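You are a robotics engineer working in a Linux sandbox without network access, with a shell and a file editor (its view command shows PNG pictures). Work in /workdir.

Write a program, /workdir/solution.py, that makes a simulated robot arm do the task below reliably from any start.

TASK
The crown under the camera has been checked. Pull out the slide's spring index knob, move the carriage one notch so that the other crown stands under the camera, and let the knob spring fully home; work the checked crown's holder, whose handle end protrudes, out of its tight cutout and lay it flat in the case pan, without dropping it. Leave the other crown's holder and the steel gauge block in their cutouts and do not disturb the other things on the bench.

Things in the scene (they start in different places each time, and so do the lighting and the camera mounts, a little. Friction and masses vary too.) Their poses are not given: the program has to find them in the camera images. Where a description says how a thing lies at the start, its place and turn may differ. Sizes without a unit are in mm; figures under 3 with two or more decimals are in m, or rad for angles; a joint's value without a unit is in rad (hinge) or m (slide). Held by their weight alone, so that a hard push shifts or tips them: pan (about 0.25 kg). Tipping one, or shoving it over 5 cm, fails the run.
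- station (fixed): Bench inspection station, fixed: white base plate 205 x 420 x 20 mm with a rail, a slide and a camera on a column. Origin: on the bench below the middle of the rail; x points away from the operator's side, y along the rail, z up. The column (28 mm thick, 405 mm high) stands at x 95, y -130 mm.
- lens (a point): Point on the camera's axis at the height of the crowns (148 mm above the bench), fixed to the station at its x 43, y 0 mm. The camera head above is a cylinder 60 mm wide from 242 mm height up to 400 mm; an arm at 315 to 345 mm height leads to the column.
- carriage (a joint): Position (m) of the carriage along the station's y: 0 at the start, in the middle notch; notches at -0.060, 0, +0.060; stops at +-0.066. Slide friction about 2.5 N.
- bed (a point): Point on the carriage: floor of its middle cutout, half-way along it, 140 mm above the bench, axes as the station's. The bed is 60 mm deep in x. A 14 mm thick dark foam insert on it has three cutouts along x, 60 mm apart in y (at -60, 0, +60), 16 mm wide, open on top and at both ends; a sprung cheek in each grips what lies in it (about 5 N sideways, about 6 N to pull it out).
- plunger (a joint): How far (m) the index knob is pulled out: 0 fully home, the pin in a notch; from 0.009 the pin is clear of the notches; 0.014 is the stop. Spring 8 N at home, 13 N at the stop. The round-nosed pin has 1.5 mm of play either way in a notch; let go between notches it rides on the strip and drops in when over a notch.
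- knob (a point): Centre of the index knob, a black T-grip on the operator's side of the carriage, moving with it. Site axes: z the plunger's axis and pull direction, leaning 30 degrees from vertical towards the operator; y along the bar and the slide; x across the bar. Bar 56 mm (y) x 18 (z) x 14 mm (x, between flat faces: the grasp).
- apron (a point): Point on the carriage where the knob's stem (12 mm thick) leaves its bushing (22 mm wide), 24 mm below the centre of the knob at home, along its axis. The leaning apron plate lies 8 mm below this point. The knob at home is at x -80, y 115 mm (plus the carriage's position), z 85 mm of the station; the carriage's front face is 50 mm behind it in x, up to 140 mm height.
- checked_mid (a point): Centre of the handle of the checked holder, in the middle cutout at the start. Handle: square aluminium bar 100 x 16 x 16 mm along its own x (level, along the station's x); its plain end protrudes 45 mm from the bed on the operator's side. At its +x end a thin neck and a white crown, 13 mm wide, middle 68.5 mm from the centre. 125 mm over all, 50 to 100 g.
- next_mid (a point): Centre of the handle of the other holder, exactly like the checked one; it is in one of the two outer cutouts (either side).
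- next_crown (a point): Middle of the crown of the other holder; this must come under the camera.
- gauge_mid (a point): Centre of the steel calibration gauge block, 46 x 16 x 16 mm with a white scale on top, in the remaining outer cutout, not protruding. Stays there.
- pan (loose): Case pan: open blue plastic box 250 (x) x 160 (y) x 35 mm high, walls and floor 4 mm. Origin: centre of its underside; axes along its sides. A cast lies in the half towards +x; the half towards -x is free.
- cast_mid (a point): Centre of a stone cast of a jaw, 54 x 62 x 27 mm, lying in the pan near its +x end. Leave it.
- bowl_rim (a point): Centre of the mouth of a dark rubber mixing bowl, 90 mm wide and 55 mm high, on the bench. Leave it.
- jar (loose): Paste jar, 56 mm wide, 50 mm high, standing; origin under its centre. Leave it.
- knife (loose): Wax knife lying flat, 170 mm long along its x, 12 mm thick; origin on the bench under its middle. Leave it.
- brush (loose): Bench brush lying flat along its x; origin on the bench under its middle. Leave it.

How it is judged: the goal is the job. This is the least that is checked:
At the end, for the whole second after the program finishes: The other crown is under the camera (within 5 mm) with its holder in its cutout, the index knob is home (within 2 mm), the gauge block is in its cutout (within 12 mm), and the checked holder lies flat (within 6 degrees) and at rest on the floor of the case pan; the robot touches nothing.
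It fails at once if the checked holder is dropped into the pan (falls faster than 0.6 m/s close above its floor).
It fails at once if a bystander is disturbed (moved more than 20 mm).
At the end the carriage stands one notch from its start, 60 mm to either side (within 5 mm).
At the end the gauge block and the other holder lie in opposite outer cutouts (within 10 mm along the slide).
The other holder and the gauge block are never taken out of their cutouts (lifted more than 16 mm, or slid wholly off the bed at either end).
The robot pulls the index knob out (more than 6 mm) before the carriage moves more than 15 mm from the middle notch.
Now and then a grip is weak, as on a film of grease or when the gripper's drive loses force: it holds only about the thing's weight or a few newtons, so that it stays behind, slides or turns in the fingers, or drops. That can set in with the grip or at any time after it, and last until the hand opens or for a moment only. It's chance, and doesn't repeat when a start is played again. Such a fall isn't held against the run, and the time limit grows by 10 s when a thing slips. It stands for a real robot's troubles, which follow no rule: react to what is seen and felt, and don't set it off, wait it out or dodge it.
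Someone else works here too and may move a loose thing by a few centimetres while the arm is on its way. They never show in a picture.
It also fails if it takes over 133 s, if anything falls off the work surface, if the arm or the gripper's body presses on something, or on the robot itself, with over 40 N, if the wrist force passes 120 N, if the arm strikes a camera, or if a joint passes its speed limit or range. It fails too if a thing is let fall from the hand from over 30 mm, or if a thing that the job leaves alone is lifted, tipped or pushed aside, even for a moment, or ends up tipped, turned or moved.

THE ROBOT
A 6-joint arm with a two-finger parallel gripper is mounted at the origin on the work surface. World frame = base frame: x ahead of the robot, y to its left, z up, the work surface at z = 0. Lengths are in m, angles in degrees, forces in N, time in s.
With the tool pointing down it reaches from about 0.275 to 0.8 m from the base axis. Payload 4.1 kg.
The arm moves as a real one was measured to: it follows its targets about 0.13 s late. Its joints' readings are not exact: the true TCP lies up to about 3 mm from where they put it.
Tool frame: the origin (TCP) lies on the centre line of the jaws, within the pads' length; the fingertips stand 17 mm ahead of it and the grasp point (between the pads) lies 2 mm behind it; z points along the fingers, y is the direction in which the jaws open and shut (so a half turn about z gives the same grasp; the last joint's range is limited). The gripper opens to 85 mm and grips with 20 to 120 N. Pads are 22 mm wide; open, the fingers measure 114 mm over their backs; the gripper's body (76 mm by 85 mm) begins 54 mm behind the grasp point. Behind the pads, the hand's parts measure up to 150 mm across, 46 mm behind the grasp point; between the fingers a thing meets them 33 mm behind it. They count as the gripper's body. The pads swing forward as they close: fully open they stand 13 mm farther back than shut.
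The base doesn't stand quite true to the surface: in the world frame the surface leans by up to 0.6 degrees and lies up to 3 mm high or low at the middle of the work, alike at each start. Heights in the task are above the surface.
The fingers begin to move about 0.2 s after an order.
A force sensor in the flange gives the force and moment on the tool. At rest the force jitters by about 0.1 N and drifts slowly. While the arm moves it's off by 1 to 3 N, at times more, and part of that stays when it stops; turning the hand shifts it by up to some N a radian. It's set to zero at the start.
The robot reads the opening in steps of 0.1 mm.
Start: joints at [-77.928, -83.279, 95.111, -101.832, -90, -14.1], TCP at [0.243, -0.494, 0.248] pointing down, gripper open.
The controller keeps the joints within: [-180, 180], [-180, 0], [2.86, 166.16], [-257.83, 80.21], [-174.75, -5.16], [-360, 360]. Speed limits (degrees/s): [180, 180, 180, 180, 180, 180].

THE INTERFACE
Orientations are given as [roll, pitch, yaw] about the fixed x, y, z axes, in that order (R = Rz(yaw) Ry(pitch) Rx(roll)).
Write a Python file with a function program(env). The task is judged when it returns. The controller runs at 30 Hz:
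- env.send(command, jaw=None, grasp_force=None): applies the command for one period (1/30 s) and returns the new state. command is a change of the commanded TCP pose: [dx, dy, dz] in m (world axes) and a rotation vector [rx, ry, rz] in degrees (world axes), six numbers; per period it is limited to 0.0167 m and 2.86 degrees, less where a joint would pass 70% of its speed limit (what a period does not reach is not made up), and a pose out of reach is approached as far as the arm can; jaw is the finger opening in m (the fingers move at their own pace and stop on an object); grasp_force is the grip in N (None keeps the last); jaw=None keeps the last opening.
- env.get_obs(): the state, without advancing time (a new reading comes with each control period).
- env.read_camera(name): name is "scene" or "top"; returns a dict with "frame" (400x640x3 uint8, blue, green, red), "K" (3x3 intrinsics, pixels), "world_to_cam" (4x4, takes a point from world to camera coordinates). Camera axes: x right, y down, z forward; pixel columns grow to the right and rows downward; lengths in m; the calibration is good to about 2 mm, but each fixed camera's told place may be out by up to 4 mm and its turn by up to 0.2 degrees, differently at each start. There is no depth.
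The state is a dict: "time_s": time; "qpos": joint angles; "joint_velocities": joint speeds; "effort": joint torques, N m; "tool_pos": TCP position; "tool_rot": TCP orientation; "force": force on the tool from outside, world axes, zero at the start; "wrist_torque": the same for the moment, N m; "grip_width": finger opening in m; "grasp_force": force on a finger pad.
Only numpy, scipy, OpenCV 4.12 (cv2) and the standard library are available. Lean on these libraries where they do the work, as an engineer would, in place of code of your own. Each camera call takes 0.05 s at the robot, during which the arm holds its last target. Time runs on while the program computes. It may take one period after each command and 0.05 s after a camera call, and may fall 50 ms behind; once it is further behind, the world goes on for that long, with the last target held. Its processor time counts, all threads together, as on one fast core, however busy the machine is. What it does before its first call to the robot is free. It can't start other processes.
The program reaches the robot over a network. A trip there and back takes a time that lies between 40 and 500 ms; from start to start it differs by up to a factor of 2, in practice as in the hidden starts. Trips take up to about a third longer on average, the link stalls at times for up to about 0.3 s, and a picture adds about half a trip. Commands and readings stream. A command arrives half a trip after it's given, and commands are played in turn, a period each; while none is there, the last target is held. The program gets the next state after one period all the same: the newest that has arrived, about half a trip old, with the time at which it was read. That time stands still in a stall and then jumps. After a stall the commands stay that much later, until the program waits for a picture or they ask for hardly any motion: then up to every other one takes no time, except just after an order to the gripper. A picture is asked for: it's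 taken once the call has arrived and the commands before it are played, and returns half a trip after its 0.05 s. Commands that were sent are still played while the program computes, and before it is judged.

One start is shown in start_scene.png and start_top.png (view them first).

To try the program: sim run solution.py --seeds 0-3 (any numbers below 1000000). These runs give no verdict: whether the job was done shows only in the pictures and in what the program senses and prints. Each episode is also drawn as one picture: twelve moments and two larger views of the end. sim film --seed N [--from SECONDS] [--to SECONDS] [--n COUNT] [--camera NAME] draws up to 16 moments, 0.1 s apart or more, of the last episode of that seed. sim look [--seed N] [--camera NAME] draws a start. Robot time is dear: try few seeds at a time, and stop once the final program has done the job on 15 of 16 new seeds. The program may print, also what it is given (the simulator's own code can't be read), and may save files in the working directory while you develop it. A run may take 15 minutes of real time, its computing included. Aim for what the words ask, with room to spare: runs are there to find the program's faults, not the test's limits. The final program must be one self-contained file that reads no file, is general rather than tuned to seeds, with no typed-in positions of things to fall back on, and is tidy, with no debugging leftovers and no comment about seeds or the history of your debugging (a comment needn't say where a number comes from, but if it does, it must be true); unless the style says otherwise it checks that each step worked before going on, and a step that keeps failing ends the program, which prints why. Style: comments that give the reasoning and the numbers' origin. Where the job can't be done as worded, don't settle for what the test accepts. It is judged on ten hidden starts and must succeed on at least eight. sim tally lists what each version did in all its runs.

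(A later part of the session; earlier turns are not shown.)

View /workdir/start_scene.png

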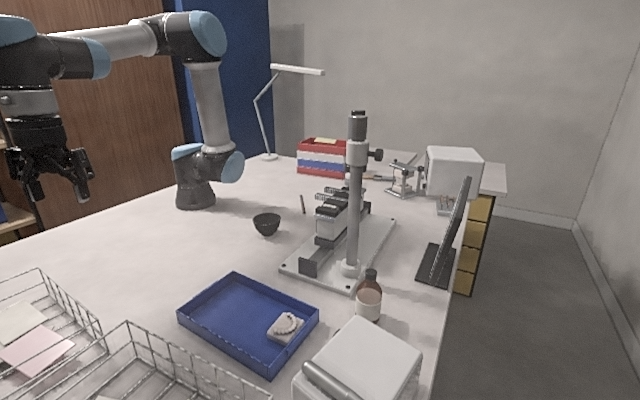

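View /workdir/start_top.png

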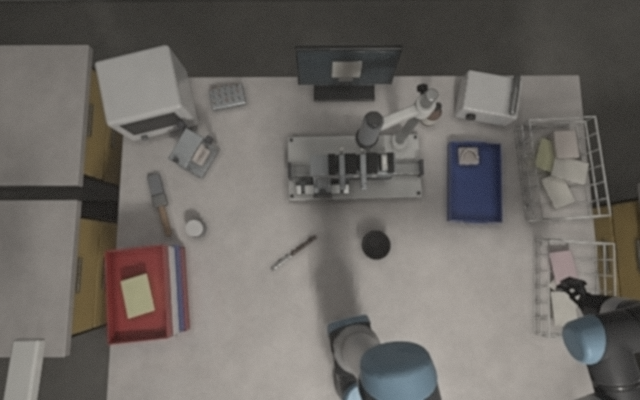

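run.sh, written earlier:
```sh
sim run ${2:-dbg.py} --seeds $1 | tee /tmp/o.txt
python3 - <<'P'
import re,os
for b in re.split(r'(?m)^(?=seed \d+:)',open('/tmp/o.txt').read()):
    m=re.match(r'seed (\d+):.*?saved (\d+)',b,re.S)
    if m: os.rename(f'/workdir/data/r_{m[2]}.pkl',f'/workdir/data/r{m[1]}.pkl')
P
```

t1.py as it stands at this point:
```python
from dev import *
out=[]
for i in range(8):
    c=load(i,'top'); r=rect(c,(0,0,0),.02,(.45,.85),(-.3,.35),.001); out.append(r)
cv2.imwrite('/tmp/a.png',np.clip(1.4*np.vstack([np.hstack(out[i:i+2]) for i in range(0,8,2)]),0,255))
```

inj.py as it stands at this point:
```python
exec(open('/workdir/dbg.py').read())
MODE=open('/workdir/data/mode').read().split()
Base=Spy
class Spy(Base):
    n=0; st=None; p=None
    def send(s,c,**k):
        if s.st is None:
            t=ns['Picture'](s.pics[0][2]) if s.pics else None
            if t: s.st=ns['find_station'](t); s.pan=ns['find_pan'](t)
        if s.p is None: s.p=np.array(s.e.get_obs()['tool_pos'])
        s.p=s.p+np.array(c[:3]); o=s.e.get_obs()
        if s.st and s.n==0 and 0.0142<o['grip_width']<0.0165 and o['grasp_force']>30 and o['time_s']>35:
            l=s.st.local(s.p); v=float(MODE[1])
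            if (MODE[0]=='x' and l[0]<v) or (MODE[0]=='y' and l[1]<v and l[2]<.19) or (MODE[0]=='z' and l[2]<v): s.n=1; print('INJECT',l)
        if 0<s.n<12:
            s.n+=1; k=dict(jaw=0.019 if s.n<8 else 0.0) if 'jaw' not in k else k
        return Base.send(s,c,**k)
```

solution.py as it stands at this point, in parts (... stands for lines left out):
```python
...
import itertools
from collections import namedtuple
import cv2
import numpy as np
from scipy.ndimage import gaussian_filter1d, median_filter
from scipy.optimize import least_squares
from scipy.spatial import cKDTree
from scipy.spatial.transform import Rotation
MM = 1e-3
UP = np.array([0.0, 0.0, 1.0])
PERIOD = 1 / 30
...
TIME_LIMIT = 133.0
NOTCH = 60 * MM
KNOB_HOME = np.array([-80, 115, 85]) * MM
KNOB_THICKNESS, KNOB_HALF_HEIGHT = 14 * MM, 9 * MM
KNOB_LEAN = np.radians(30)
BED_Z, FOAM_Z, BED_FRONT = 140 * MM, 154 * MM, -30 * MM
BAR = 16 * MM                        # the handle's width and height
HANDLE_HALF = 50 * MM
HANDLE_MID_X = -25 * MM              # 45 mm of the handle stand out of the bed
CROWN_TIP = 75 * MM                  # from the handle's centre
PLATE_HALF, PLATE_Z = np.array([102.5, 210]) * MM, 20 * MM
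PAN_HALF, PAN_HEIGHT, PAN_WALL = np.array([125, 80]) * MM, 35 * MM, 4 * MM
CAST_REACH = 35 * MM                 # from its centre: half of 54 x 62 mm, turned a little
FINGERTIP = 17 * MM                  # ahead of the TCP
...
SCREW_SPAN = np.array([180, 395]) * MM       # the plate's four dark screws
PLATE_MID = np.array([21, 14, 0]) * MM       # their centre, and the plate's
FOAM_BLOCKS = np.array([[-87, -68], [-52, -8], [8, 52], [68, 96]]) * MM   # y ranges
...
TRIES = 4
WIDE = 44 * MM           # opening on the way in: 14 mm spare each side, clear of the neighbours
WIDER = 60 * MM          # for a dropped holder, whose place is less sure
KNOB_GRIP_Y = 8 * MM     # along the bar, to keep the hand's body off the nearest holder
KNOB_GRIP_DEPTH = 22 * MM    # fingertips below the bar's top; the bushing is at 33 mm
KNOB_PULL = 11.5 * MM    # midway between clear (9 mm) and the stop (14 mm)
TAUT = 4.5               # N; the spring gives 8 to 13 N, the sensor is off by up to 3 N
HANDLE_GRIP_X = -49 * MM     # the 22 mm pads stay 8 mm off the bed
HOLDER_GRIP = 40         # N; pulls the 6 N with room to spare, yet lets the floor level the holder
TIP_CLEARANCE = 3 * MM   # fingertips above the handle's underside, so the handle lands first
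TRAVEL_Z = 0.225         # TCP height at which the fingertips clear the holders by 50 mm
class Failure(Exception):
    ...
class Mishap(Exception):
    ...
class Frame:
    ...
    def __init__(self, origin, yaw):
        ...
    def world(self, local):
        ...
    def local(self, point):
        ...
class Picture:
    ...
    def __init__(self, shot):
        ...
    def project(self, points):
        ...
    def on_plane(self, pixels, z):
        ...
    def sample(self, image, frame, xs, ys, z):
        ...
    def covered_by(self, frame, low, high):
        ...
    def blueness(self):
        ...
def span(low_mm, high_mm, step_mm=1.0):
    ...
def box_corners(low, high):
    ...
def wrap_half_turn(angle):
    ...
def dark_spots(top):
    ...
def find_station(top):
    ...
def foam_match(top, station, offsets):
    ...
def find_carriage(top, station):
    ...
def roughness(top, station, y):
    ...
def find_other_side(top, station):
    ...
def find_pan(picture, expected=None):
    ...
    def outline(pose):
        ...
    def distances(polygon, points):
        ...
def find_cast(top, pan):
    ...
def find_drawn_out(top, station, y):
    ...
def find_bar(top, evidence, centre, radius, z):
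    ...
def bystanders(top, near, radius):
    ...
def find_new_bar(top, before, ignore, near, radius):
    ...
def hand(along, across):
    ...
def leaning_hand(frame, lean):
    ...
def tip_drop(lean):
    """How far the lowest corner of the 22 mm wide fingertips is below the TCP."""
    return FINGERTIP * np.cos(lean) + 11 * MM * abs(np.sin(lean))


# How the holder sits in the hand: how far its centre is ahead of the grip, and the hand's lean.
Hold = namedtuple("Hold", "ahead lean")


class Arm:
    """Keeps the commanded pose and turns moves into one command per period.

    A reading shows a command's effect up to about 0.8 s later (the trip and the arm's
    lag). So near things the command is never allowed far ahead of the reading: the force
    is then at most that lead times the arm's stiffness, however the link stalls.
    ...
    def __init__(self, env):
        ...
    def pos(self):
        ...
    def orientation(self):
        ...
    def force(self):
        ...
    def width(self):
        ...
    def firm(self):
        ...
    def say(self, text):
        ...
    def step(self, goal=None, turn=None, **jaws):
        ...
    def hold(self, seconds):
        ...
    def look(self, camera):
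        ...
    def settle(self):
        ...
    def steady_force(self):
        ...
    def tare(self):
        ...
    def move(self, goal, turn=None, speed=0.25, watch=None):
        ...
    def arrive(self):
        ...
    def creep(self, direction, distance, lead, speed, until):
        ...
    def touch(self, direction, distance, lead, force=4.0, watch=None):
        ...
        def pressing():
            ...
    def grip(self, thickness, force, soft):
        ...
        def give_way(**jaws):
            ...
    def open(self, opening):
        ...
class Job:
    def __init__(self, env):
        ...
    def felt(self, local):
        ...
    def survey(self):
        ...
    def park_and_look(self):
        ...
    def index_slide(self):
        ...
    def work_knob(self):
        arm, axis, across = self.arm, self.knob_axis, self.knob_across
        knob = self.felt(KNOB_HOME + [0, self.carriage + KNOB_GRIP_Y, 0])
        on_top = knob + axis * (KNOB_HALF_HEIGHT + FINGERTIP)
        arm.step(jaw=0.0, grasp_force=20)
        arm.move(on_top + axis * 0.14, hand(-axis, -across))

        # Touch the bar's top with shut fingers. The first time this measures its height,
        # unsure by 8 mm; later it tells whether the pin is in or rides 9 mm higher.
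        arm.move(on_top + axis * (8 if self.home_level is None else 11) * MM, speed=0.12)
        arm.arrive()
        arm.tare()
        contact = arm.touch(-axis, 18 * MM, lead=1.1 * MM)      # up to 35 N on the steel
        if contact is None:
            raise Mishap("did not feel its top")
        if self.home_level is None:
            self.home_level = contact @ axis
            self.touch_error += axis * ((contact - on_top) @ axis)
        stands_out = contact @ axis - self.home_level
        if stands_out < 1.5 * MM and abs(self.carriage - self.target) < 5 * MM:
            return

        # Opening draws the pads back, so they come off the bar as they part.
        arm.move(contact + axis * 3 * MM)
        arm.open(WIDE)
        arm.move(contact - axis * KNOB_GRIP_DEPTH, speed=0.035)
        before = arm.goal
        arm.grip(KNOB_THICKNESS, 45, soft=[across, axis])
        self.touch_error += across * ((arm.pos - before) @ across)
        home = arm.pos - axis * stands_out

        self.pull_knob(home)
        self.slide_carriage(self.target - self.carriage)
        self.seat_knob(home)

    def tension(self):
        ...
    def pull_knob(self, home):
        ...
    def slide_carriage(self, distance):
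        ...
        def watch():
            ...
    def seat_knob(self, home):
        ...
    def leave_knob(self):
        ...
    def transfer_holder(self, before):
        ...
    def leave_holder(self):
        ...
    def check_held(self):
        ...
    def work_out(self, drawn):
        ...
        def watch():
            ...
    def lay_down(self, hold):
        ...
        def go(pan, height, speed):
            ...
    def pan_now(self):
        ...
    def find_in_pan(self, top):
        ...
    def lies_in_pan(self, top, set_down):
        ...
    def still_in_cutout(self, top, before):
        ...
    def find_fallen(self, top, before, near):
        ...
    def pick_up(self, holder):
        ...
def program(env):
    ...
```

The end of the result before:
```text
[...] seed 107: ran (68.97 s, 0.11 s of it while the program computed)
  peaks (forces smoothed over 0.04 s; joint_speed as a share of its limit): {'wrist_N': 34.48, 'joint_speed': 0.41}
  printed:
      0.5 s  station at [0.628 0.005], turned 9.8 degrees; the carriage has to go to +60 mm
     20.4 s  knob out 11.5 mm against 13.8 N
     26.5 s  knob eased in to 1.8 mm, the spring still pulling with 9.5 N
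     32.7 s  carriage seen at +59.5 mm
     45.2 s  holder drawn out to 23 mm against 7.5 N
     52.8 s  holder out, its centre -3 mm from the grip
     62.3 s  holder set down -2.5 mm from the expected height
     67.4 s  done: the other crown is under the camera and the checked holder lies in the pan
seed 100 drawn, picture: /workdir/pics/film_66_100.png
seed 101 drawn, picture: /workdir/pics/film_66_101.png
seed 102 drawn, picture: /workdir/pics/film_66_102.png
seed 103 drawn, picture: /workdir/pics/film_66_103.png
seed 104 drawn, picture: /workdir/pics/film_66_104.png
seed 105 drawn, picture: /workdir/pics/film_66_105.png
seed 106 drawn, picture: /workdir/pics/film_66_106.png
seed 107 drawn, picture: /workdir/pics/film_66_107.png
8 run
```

```bash
cd /workdir; cat > ends.py <<'E'
import cv2,numpy as np,sys,glob
ims=[]
for s in sys.argv[1:]:
    f=max(glob.glob(f'pics/film_*_{s}.png'),key=lambda n:int(n.split('_')[1])); a=cv2.imread(f)[675:]
    im=cv2.resize(np.hstack([a[60:300,190:540],a[170:410,720:1020]]),None,fx=1.45,fy=1.45,interpolation=cv2.INTER_CUBIC); cv2.putText(im,s,(5,22),0,.8,(0,255,255),2); ims.append(im)
cv2.imwrite('/tmp/a.png',np.vstack([np.hstack(ims[i:i+2]) for i in range(0,len(ims),2)]))
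E
python3 ends.py 100 101 102 103 104 105 106 107
cat > inj2.py <<'E'
exec(open('/workdir/dbg.py').read())
Base=Spy
class Spy(Base):
    n=0; y=0; shifted=False
    def send(s,c,**k):
        o=s.e.get_obs()
        if s.n==0 and 0.012<o['grip_width']<0.014 and o['grasp_force']>30:
            s.y+=c[1]
            if abs(s.y)>.028: s.n=1; print('INJECT knob')
        if 0<s.n<45 and 'jaw' not in k: s.n+=1; k=dict(jaw=0.018)
        return Base.send(s,c,**k)
    def read_camera(s,n):
        c=Base.read_camera(s,n); p=s.e.get_obs()['tool_pos']
        if n=='scene' and p[2]<.12 and p[1]<-.22: c=dict(c,frame=np.roll(c['frame'],-6,axis=0))
        return c
E
bash run.sh 13 inj2.py
```

View /tmp/a.png

```text
seed 13: ran (102.98 s, 0.18 s of it while the program computed)
  peaks (forces smoothed over 0.04 s; joint_speed as a share of its limit): {'wrist_N': 46.21, 'joint_speed': 0.46}
  printed:
      0.6 s  station at [0.612 0.016], turned -1.0 degrees; the carriage has to go to +60 mm
     21.5 s  knob out 11.5 mm against 14.7 N
    INJECT knob
     28.5 s  knob eased in to 3.8 mm, the spring still pulling with 0.5 N
     28.5 s  knob: did not feel the pin go in
     35.3 s  carriage seen at +32.0 mm
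     51.5 s  knob out 11.5 mm against 12.6 N
     57.4 s  knob eased in to 1.8 mm, the spring still pulling with 8.7 N
     64.2 s  carriage seen at +59.2 mm
     76.2 s  holder drawn out to 23 mm against 5.6 N
     84.2 s  holder out, its centre -1 mm from the grip
     87.5 s  the pan has been moved to [ 0.476 -0.3  ]
     96.0 s  holder set down -2.5 mm from the expected height
    101.3 s  done: the other crown is under the camera and the checked holder lies in the pan
    saved 10857974
seed 13 drawn, picture: /workdir/pics/film_67_13.png
1 run
```

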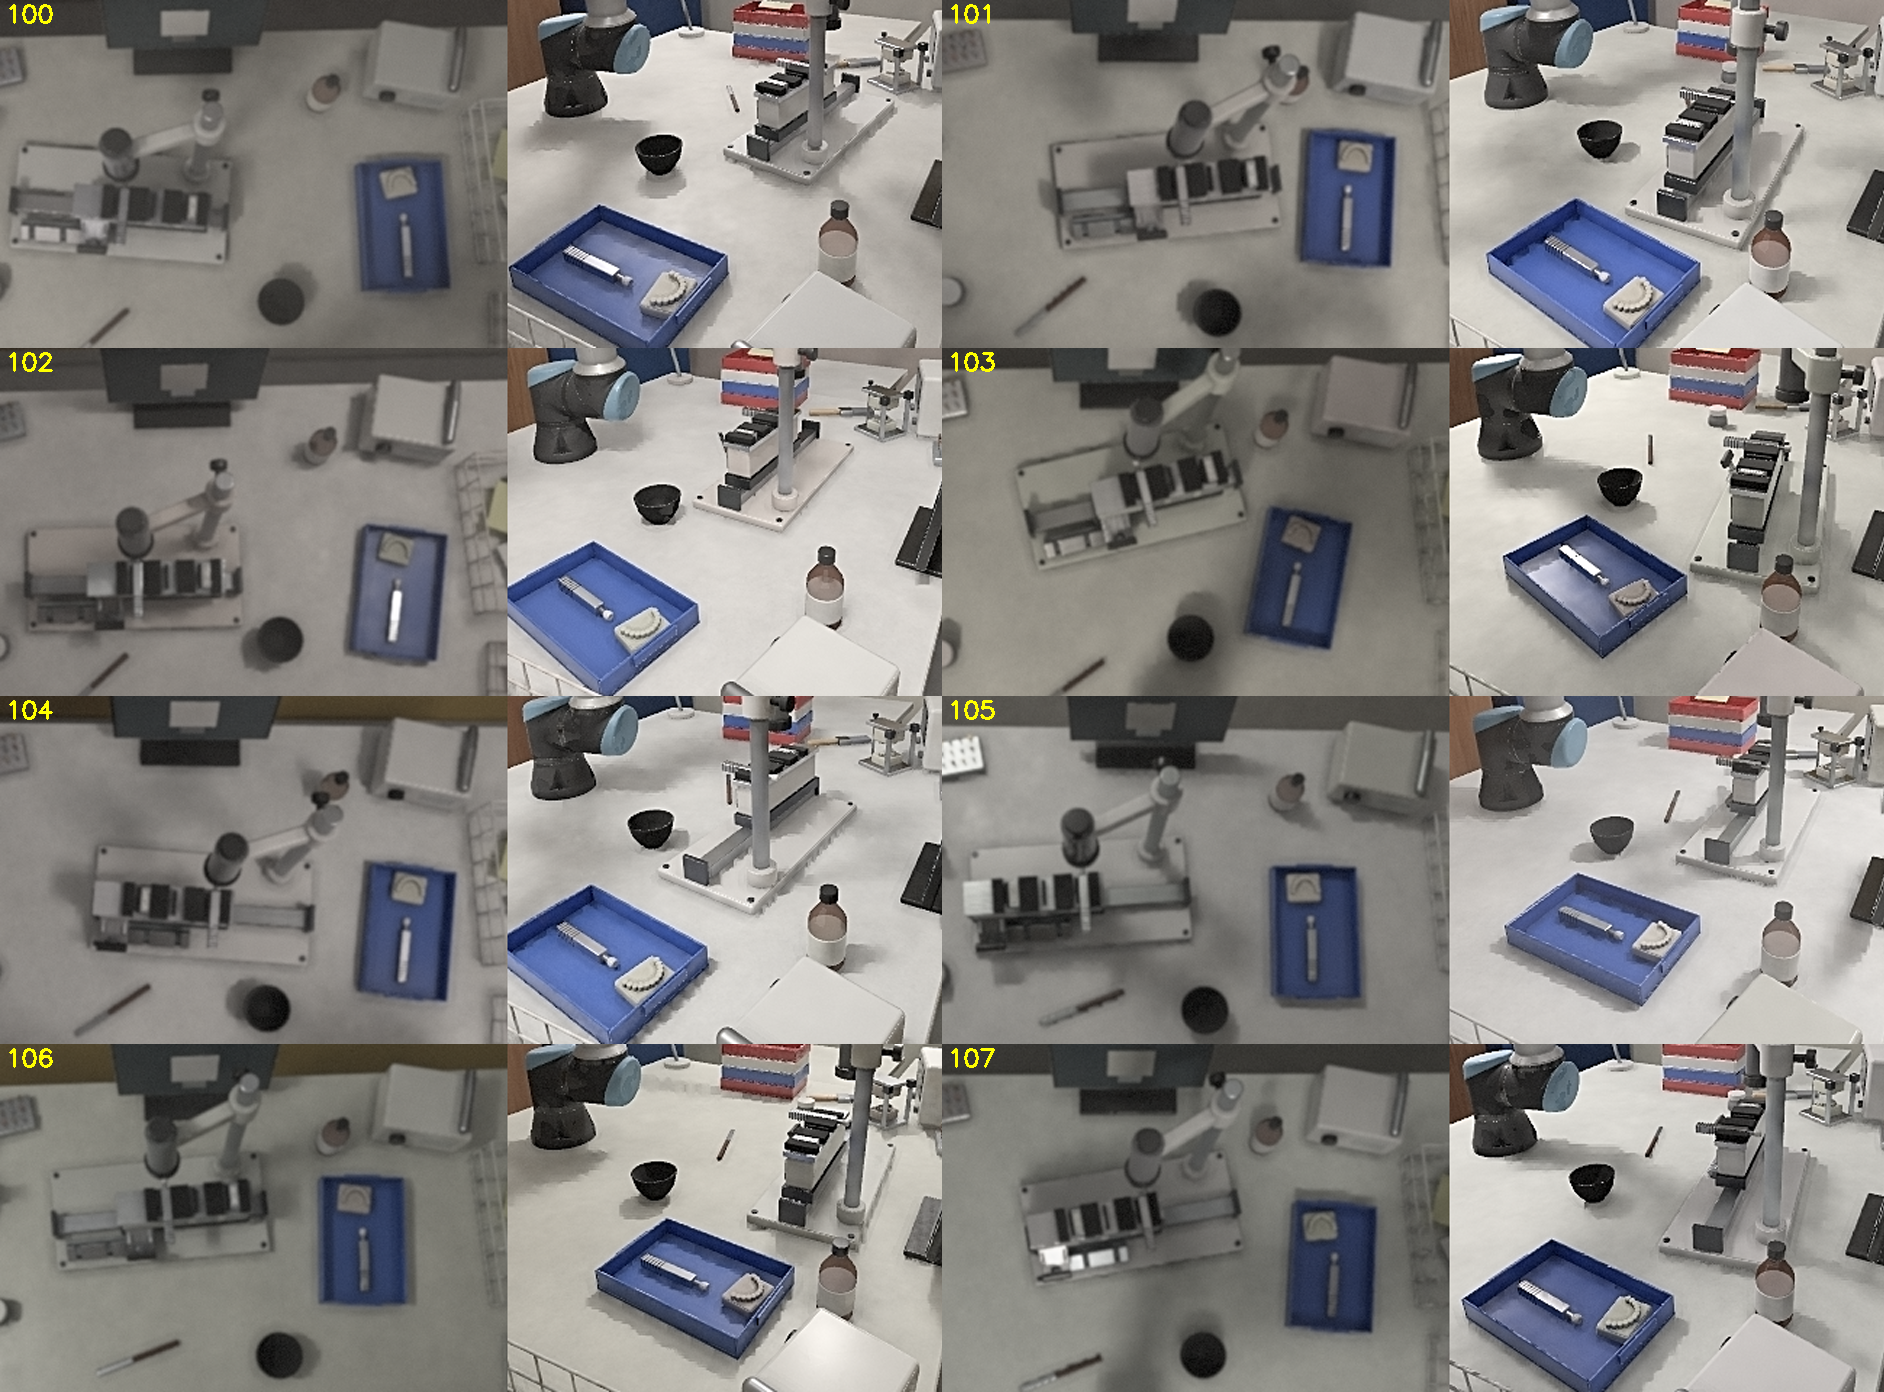

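```bash
cd /workdir; cp solution.py /tmp/prev.py; python3 - <<'E'
s=open('solution.py').read()
def rep(a,b):
    global s
    assert s.count(a)==1,a; s=s.replace(a,b)
rep("""lag). So near things the command is never allowed far ahead of the reading: the force
    is then at most that lead times the arm's stiffness, however the link stalls.""","""lag). So when it feels its way, the command is kept within a set lead of the reading:
    the force is then at most that lead times the arm's stiffness, however the link stalls.""")
rep("# Opening draws the pads back, so they come off the bar as they part.","# Lift off the bar before opening, so that the fingertips do not scrape over it.")
open('solution.py','w').write(s)
E
diff /tmp/prev.py solution.py; sim run solution.py --seeds 108-115; python3 ends.py $(seq 108 115)
```

View /tmp/a.png

```text
355,356c355,356
<     lag). So near things the command is never allowed far ahead of the reading: the force
<     is then at most that lead times the arm's stiffness, however the link stalls.
---
>     lag). So when it feels its way, the command is kept within a set lead of the reading:
>     the force is then at most that lead times the arm's stiffness, however the link stalls.
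605c605
<         # Opening draws the pads back, so they come off the bar as they part.
---
>         # Lift off the bar before opening, so that the fingertips do not scrape over it.
seed 108: ran (66.45 s, 0.15 s of it while the program computed)
  peaks (forces smoothed over 0.04 s; joint_speed as a share of its limit): {'wrist_N': 26.66, 'joint_speed': 0.5}
  printed:
      0.6 s  station at [0.593 0.126], turned 1.1 degrees; the carriage has to go to +60 mm
     19.8 s  knob out 11.5 mm against 13.0 N
     26.0 s  knob eased in to 1.7 mm, the spring still pulling with 8.5 N
     32.9 s  carriage seen at +59.2 mm
     44.7 s  holder drawn out to 23 mm against 7.9 N
     52.2 s  holder out, its centre -1 mm from the grip
     60.0 s  holder set down +3.2 mm from the expected height
     64.9 s  done: the other crown is under the camera and the checked holder lies in the pan
seed 109: ran (68.74 s, 0.14 s of it while the program computed)
  peaks (forces smoothed over 0.04 s; joint_speed as a share of its limit): {'wrist_N': 27.85, 'joint_speed': 0.42}
  printed:
      0.6 s  station at [0.659 0.074], turned 0.7 degrees; the carriage has to go to -60 mm
     20.2 s  knob out 11.5 mm against 13.0 N
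     26.6 s  knob eased in to 1.9 mm, the spring still pulling with 9.1 N
     32.9 s  carriage seen at -59.8 mm
     45.7 s  holder drawn out to 23 mm against 6.4 N
     53.2 s  holder out, its centre -1 mm from the grip
     62.0 s  holder set down -1.5 mm from the expected height
     67.1 s  done: the other crown is under the camera and the checked holder lies in the pan
seed 110: ran (67.86 s, 0.15 s of it while the program computed)
  peaks (forces smoothed over 0.04 s; joint_speed as a share of its limit): {'wrist_N': 25.96, 'joint_speed': 0.49}
  printed:
      0.5 s  station at [0.596 0.142], turned 4.6 degrees; the carriage has to go to +60 mm
     22.1 s  knob out 11.5 mm against 13.9 N
     27.6 s  knob eased in to 1.8 mm, the spring still pulling with 9.3 N
     34.2 s  carriage seen at +59.8 mm
     45.5 s  holder drawn out to 23 mm against 6.4 N
     52.7 s  holder out, its centre +1 mm from the grip
     61.4 s  holder set down -3.4 mm from the expected height
     66.3 s  done: the other crown is under the camera and the checked holder lies in the pan
seed 111: ran (71.38 s, 0.13 s of it while the program computed)
  peaks (forces smoothed over 0.04 s; joint_speed as a share of its limit): {'wrist_N': 38.32, 'joint_speed': 0.43}
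  printed:
      0.7 s  station at [0.588 0.052], turned 8.0 degrees; the carriage has to go to -60 mm
     21.5 s  knob out 11.5 mm against 12.9 N
     28.2 s  knob eased in to 1.9 mm, the spring still pulling with 9.2 N
     34.5 s  carriage seen at -59.5 mm
     47.6 s  holder drawn out to 23 mm against 6.8 N
     55.5 s  holder out, its centre -1 mm from the grip
     64.2 s  holder set down -1.3 mm from the expected height
     69.8 s  done: the other crown is under the camera and the checked holder lies in the pan
seed 112: ran (77.02 s, 0.1 s of it while the program computed)
  peaks (forces smoothed over 0.04 s; joint_speed as a share of its limit): {'wrist_N': 22.31, 'joint_speed': 0.55}
  printed:
      0.7 s  station at [0.557 0.171], turned -6.5 degrees; the carriage has to go to +60 mm
     21.5 s  knob out 11.5 mm against 14.5 N
     28.6 s  knob eased in to 1.5 mm, the spring still pulling with 9.4 N
     36.2 s  carriage seen at +60.0 mm
     49.0 s  holder drawn out to 23 mm against 6.1 N
     57.0 s  holder out, its centre -0 mm from the grip
     69.7 s  holder set down -4.8 mm from the expected height
     75.3 s  done: the other crown is under the camera and the checked holder lies in the pan
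seed 113: ran (60.88 s, 0.11 s of it while the program computed)
  peaks (forces smoothed over 0.04 s; joint_speed as a share of its limit): {'wrist_N': 36.1, 'joint_speed': 0.4}
  printed:
      0.5 s  station at [ 0.572 -0.026], turned 6.9 degrees; the carriage has to go to -60 mm
     18.8 s  knob out 11.5 mm against 13.1 N
     24.4 s  knob eased in to 1.9 mm, the spring still pulling with 8.8 N
     29.7 s  carriage seen at -59.5 mm
     39.7 s  holder drawn out to 23 mm against 6.4 N
     46.8 s  holder out, its centre -1 mm from the grip
     54.4 s  holder set down -1.5 mm from the expected height
     59.4 s  done: the other crown is under the camera and the checked holder lies in the pan
seed 114: ran (67.37 s, 0.12 s of it while the program computed)
  peaks (forces smoothed over 0.04 s; joint_speed as a share of its limit): {'wrist_N': 45.33, 'joint_speed': 0.38}
  printed:
      0.6 s  station at [ 0.529 -0.065], turned 9.3 degrees; the carriage has to go to -60 mm
     22.0 s  knob out 11.5 mm against 13.7 N
     28.3 s  knob eased in to 1.8 mm, the spring still pulling with 10.0 N
     33.7 s  carriage seen at -59.8 mm
     45.8 s  holder drawn out to 23 mm against 7.0 N
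     53.2 s  holder out, its centre +0 mm from the grip
     61.0 s  holder set down -1.0 mm from the expected height
     65.8 s  done: the other crown is under the camera and the checked holder lies in the pan
seed 115: ran (95.0 s, 0.24 s of it while the program computed)
  peaks (forces smoothed over 0.04 s; joint_speed as a share of its limit): {'wrist_N': 40.11, 'joint_speed': 0.44}
  printed:
      0.9 s  station at [0.612 0.072], turned 11.9 degrees; the carriage has to go to +60 mm
     22.9 s  knob out 11.5 mm against 13.7 N
     29.9 s  knob eased in to 1.8 mm, the spring still pulling with 9.3 N
     37.0 s  carriage seen at +59.7 mm
     49.7 s  holder drawn out to 23 mm against 5.6 N
     57.3 s  holder: it slipped from the fingers
     63.1 s  the holder is still in its cutout, drawn out by 19 mm
     76.4 s  holder out, its centre +1 mm from the grip
     87.4 s  holder set down -2.9 mm from the expected height
     93.4 s  done: the other crown is under the camera and the checked holder lies in the pan
seed 108 drawn, picture: /workdir/pics/film_75_108.png
seed 109 drawn, picture: /workdir/pics/film_75_109.png
seed 110 drawn, picture: /workdir/pics/film_75_110.png
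seed 111 drawn, picture: /workdir/pics/film_75_111.png
seed 112 drawn, picture: /workdir/pics/film_75_112.png
seed 113 drawn, picture: /workdir/pics/film_75_113.png
seed 114 drawn, picture: /workdir/pics/film_75_114.png
seed 115 drawn, picture: /workdir/pics/film_75_115.png
8 run
```

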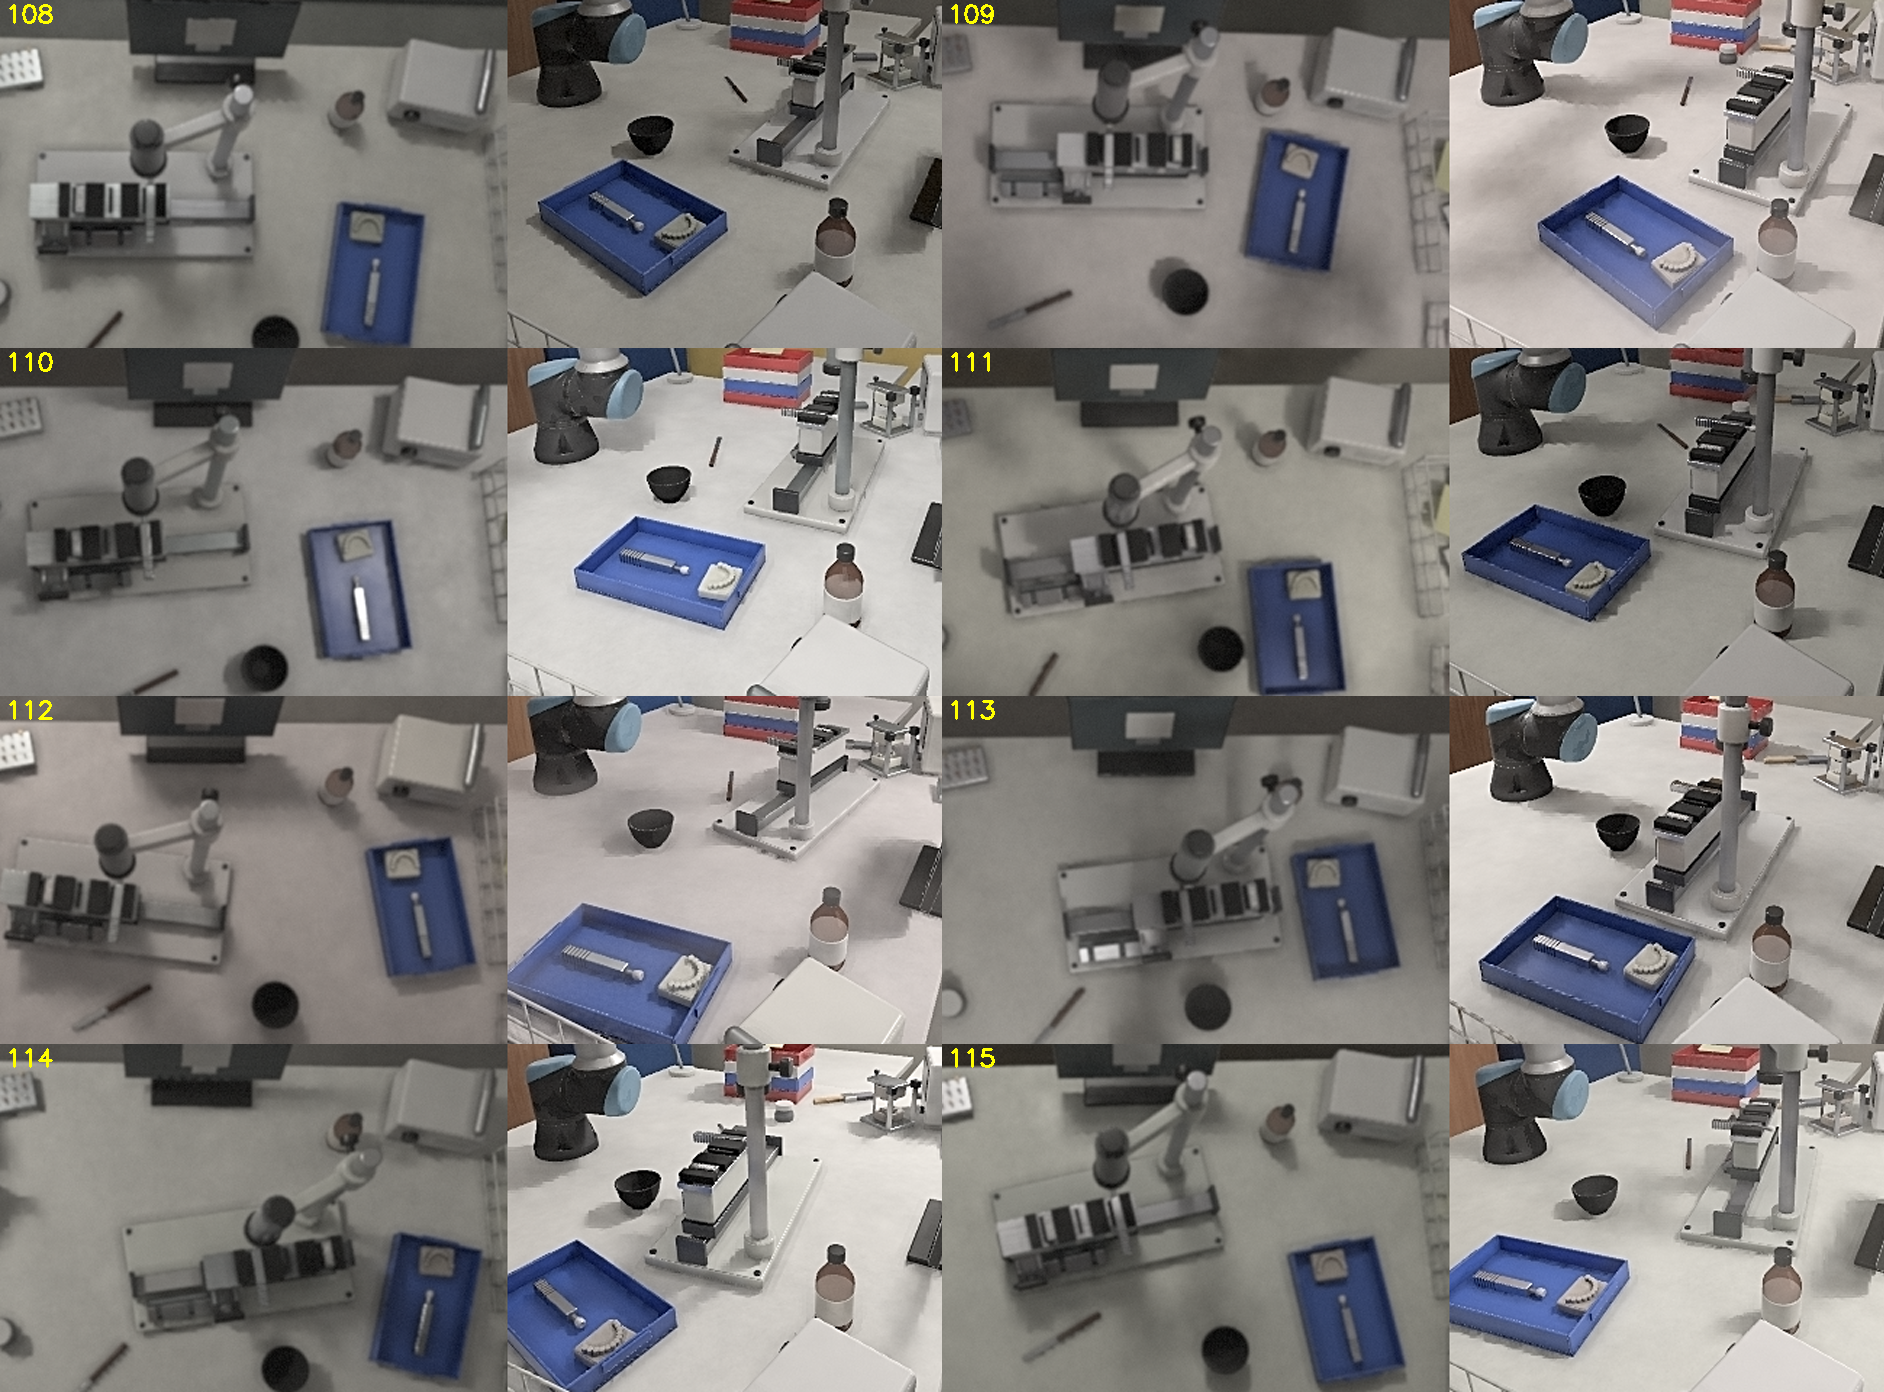

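```bash
cd /workdir; python3 - <<'E'
import cv2,numpy as np,glob
ims=[]
for s in range(100,116):
    a=cv2.imread(sorted(glob.glob(f'pics/film_*_{s}.png'))[0]).astype(int); ims.append(np.clip(128+2*(a[450:675,900:1200]-a[:225,:300]),0,255).astype(np.uint8)[60:,60:250])
cv2.imwrite('/tmp/a.png',cv2.resize(np.vstack([np.hstack(ims[i:i+4]) for i in range(0,16,4)]),None,fx=2,fy=2))
E
sim film --seed 108 --from 57.5 --to 62 --n 16 --camera scene; sim tally | tail -30
```

View /tmp/a.png

```text
picture: /workdir/pics/part_0_108.png
version 1, grab.py: 8 runs, on seeds 0-7; peak wrist force 0 N, highest fall 0 mm, largest shift of a thing to be left alone 0 mm
version 2, ex1.py: 1 runs, on seeds 0; peak wrist force 67 N, highest fall 0 mm, largest shift of a thing to be left alone 0 mm
version 3, grab.py: 32 runs, on seeds 8-39; peak wrist force 0 N, highest fall 0 mm, largest shift of a thing to be left alone 0 mm
version 4, dbg.py: 10 runs, on seeds 1-10; peak wrist force 56 N, highest fall 0 mm, largest shift of a thing to be left alone 0 mm
version 5, inj.py: 4 runs, on seeds 11-12,19,39; peak wrist force 80 N, highest fall 92 mm, largest shift of a thing to be left alone 12 mm
version 6, inj.py: 3 runs, on seeds 12,19,39; peak wrist force 36 N, highest fall 92 mm, largest shift of a thing to be left alone 0 mm
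version 7, solution.py: 8 runs, on seeds 100-107; peak wrist force 42 N, highest fall 0 mm, largest shift of a thing to be left alone 0 mm
version 8, inj2.py: 1 runs, on seeds 13; peak wrist force 46 N, highest fall 0 mm, largest shift of a thing to be left alone 0 mm
version 9, solution.py as it stands: 8 runs, on seeds 108-115; peak wrist force 45 N, highest fall 0 mm, largest shift of a thing to be left alone 0 mm
```

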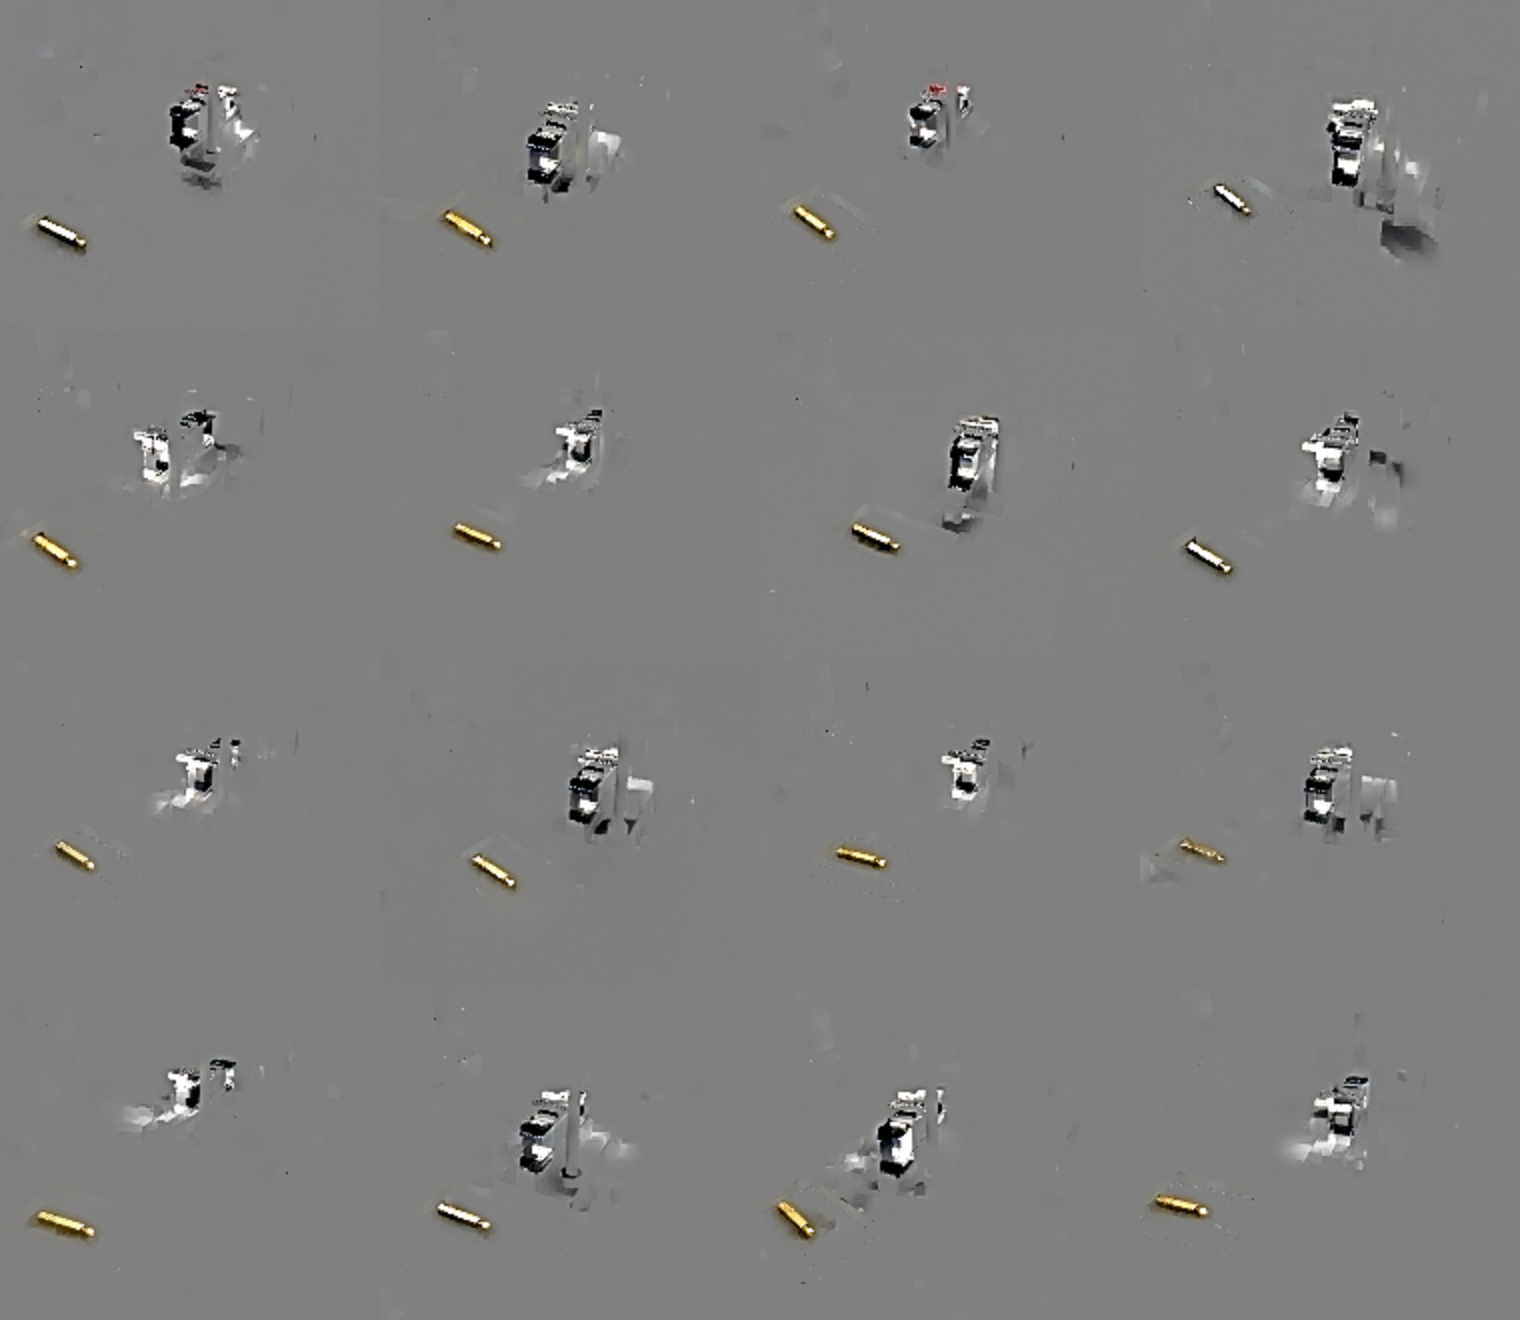

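```bash
cd /workdir; mkdir -p dev; mv t[0-9]*.py vis.py dev.py dbg.py inj*.py ex1.py grab.py show.py ends.py run.sh data dev/; rm -rf __pycache__; ls; grep -n "print(\|open(\"\|seed" solution.py; sim tally | tail -1
```

```text
dev
pics
solution.py
start_scene.png
start_top.png
386:        print(f"{self.state['time_s']:5.1f} s  {text}")
911:        print(f"stopped: {failure}")
version 9, solution.py as it stands: 8 runs, on seeds 108-115; peak wrist force 45 N, highest fall 0 mm, largest shift of a thing to be left alone 0 mm
```

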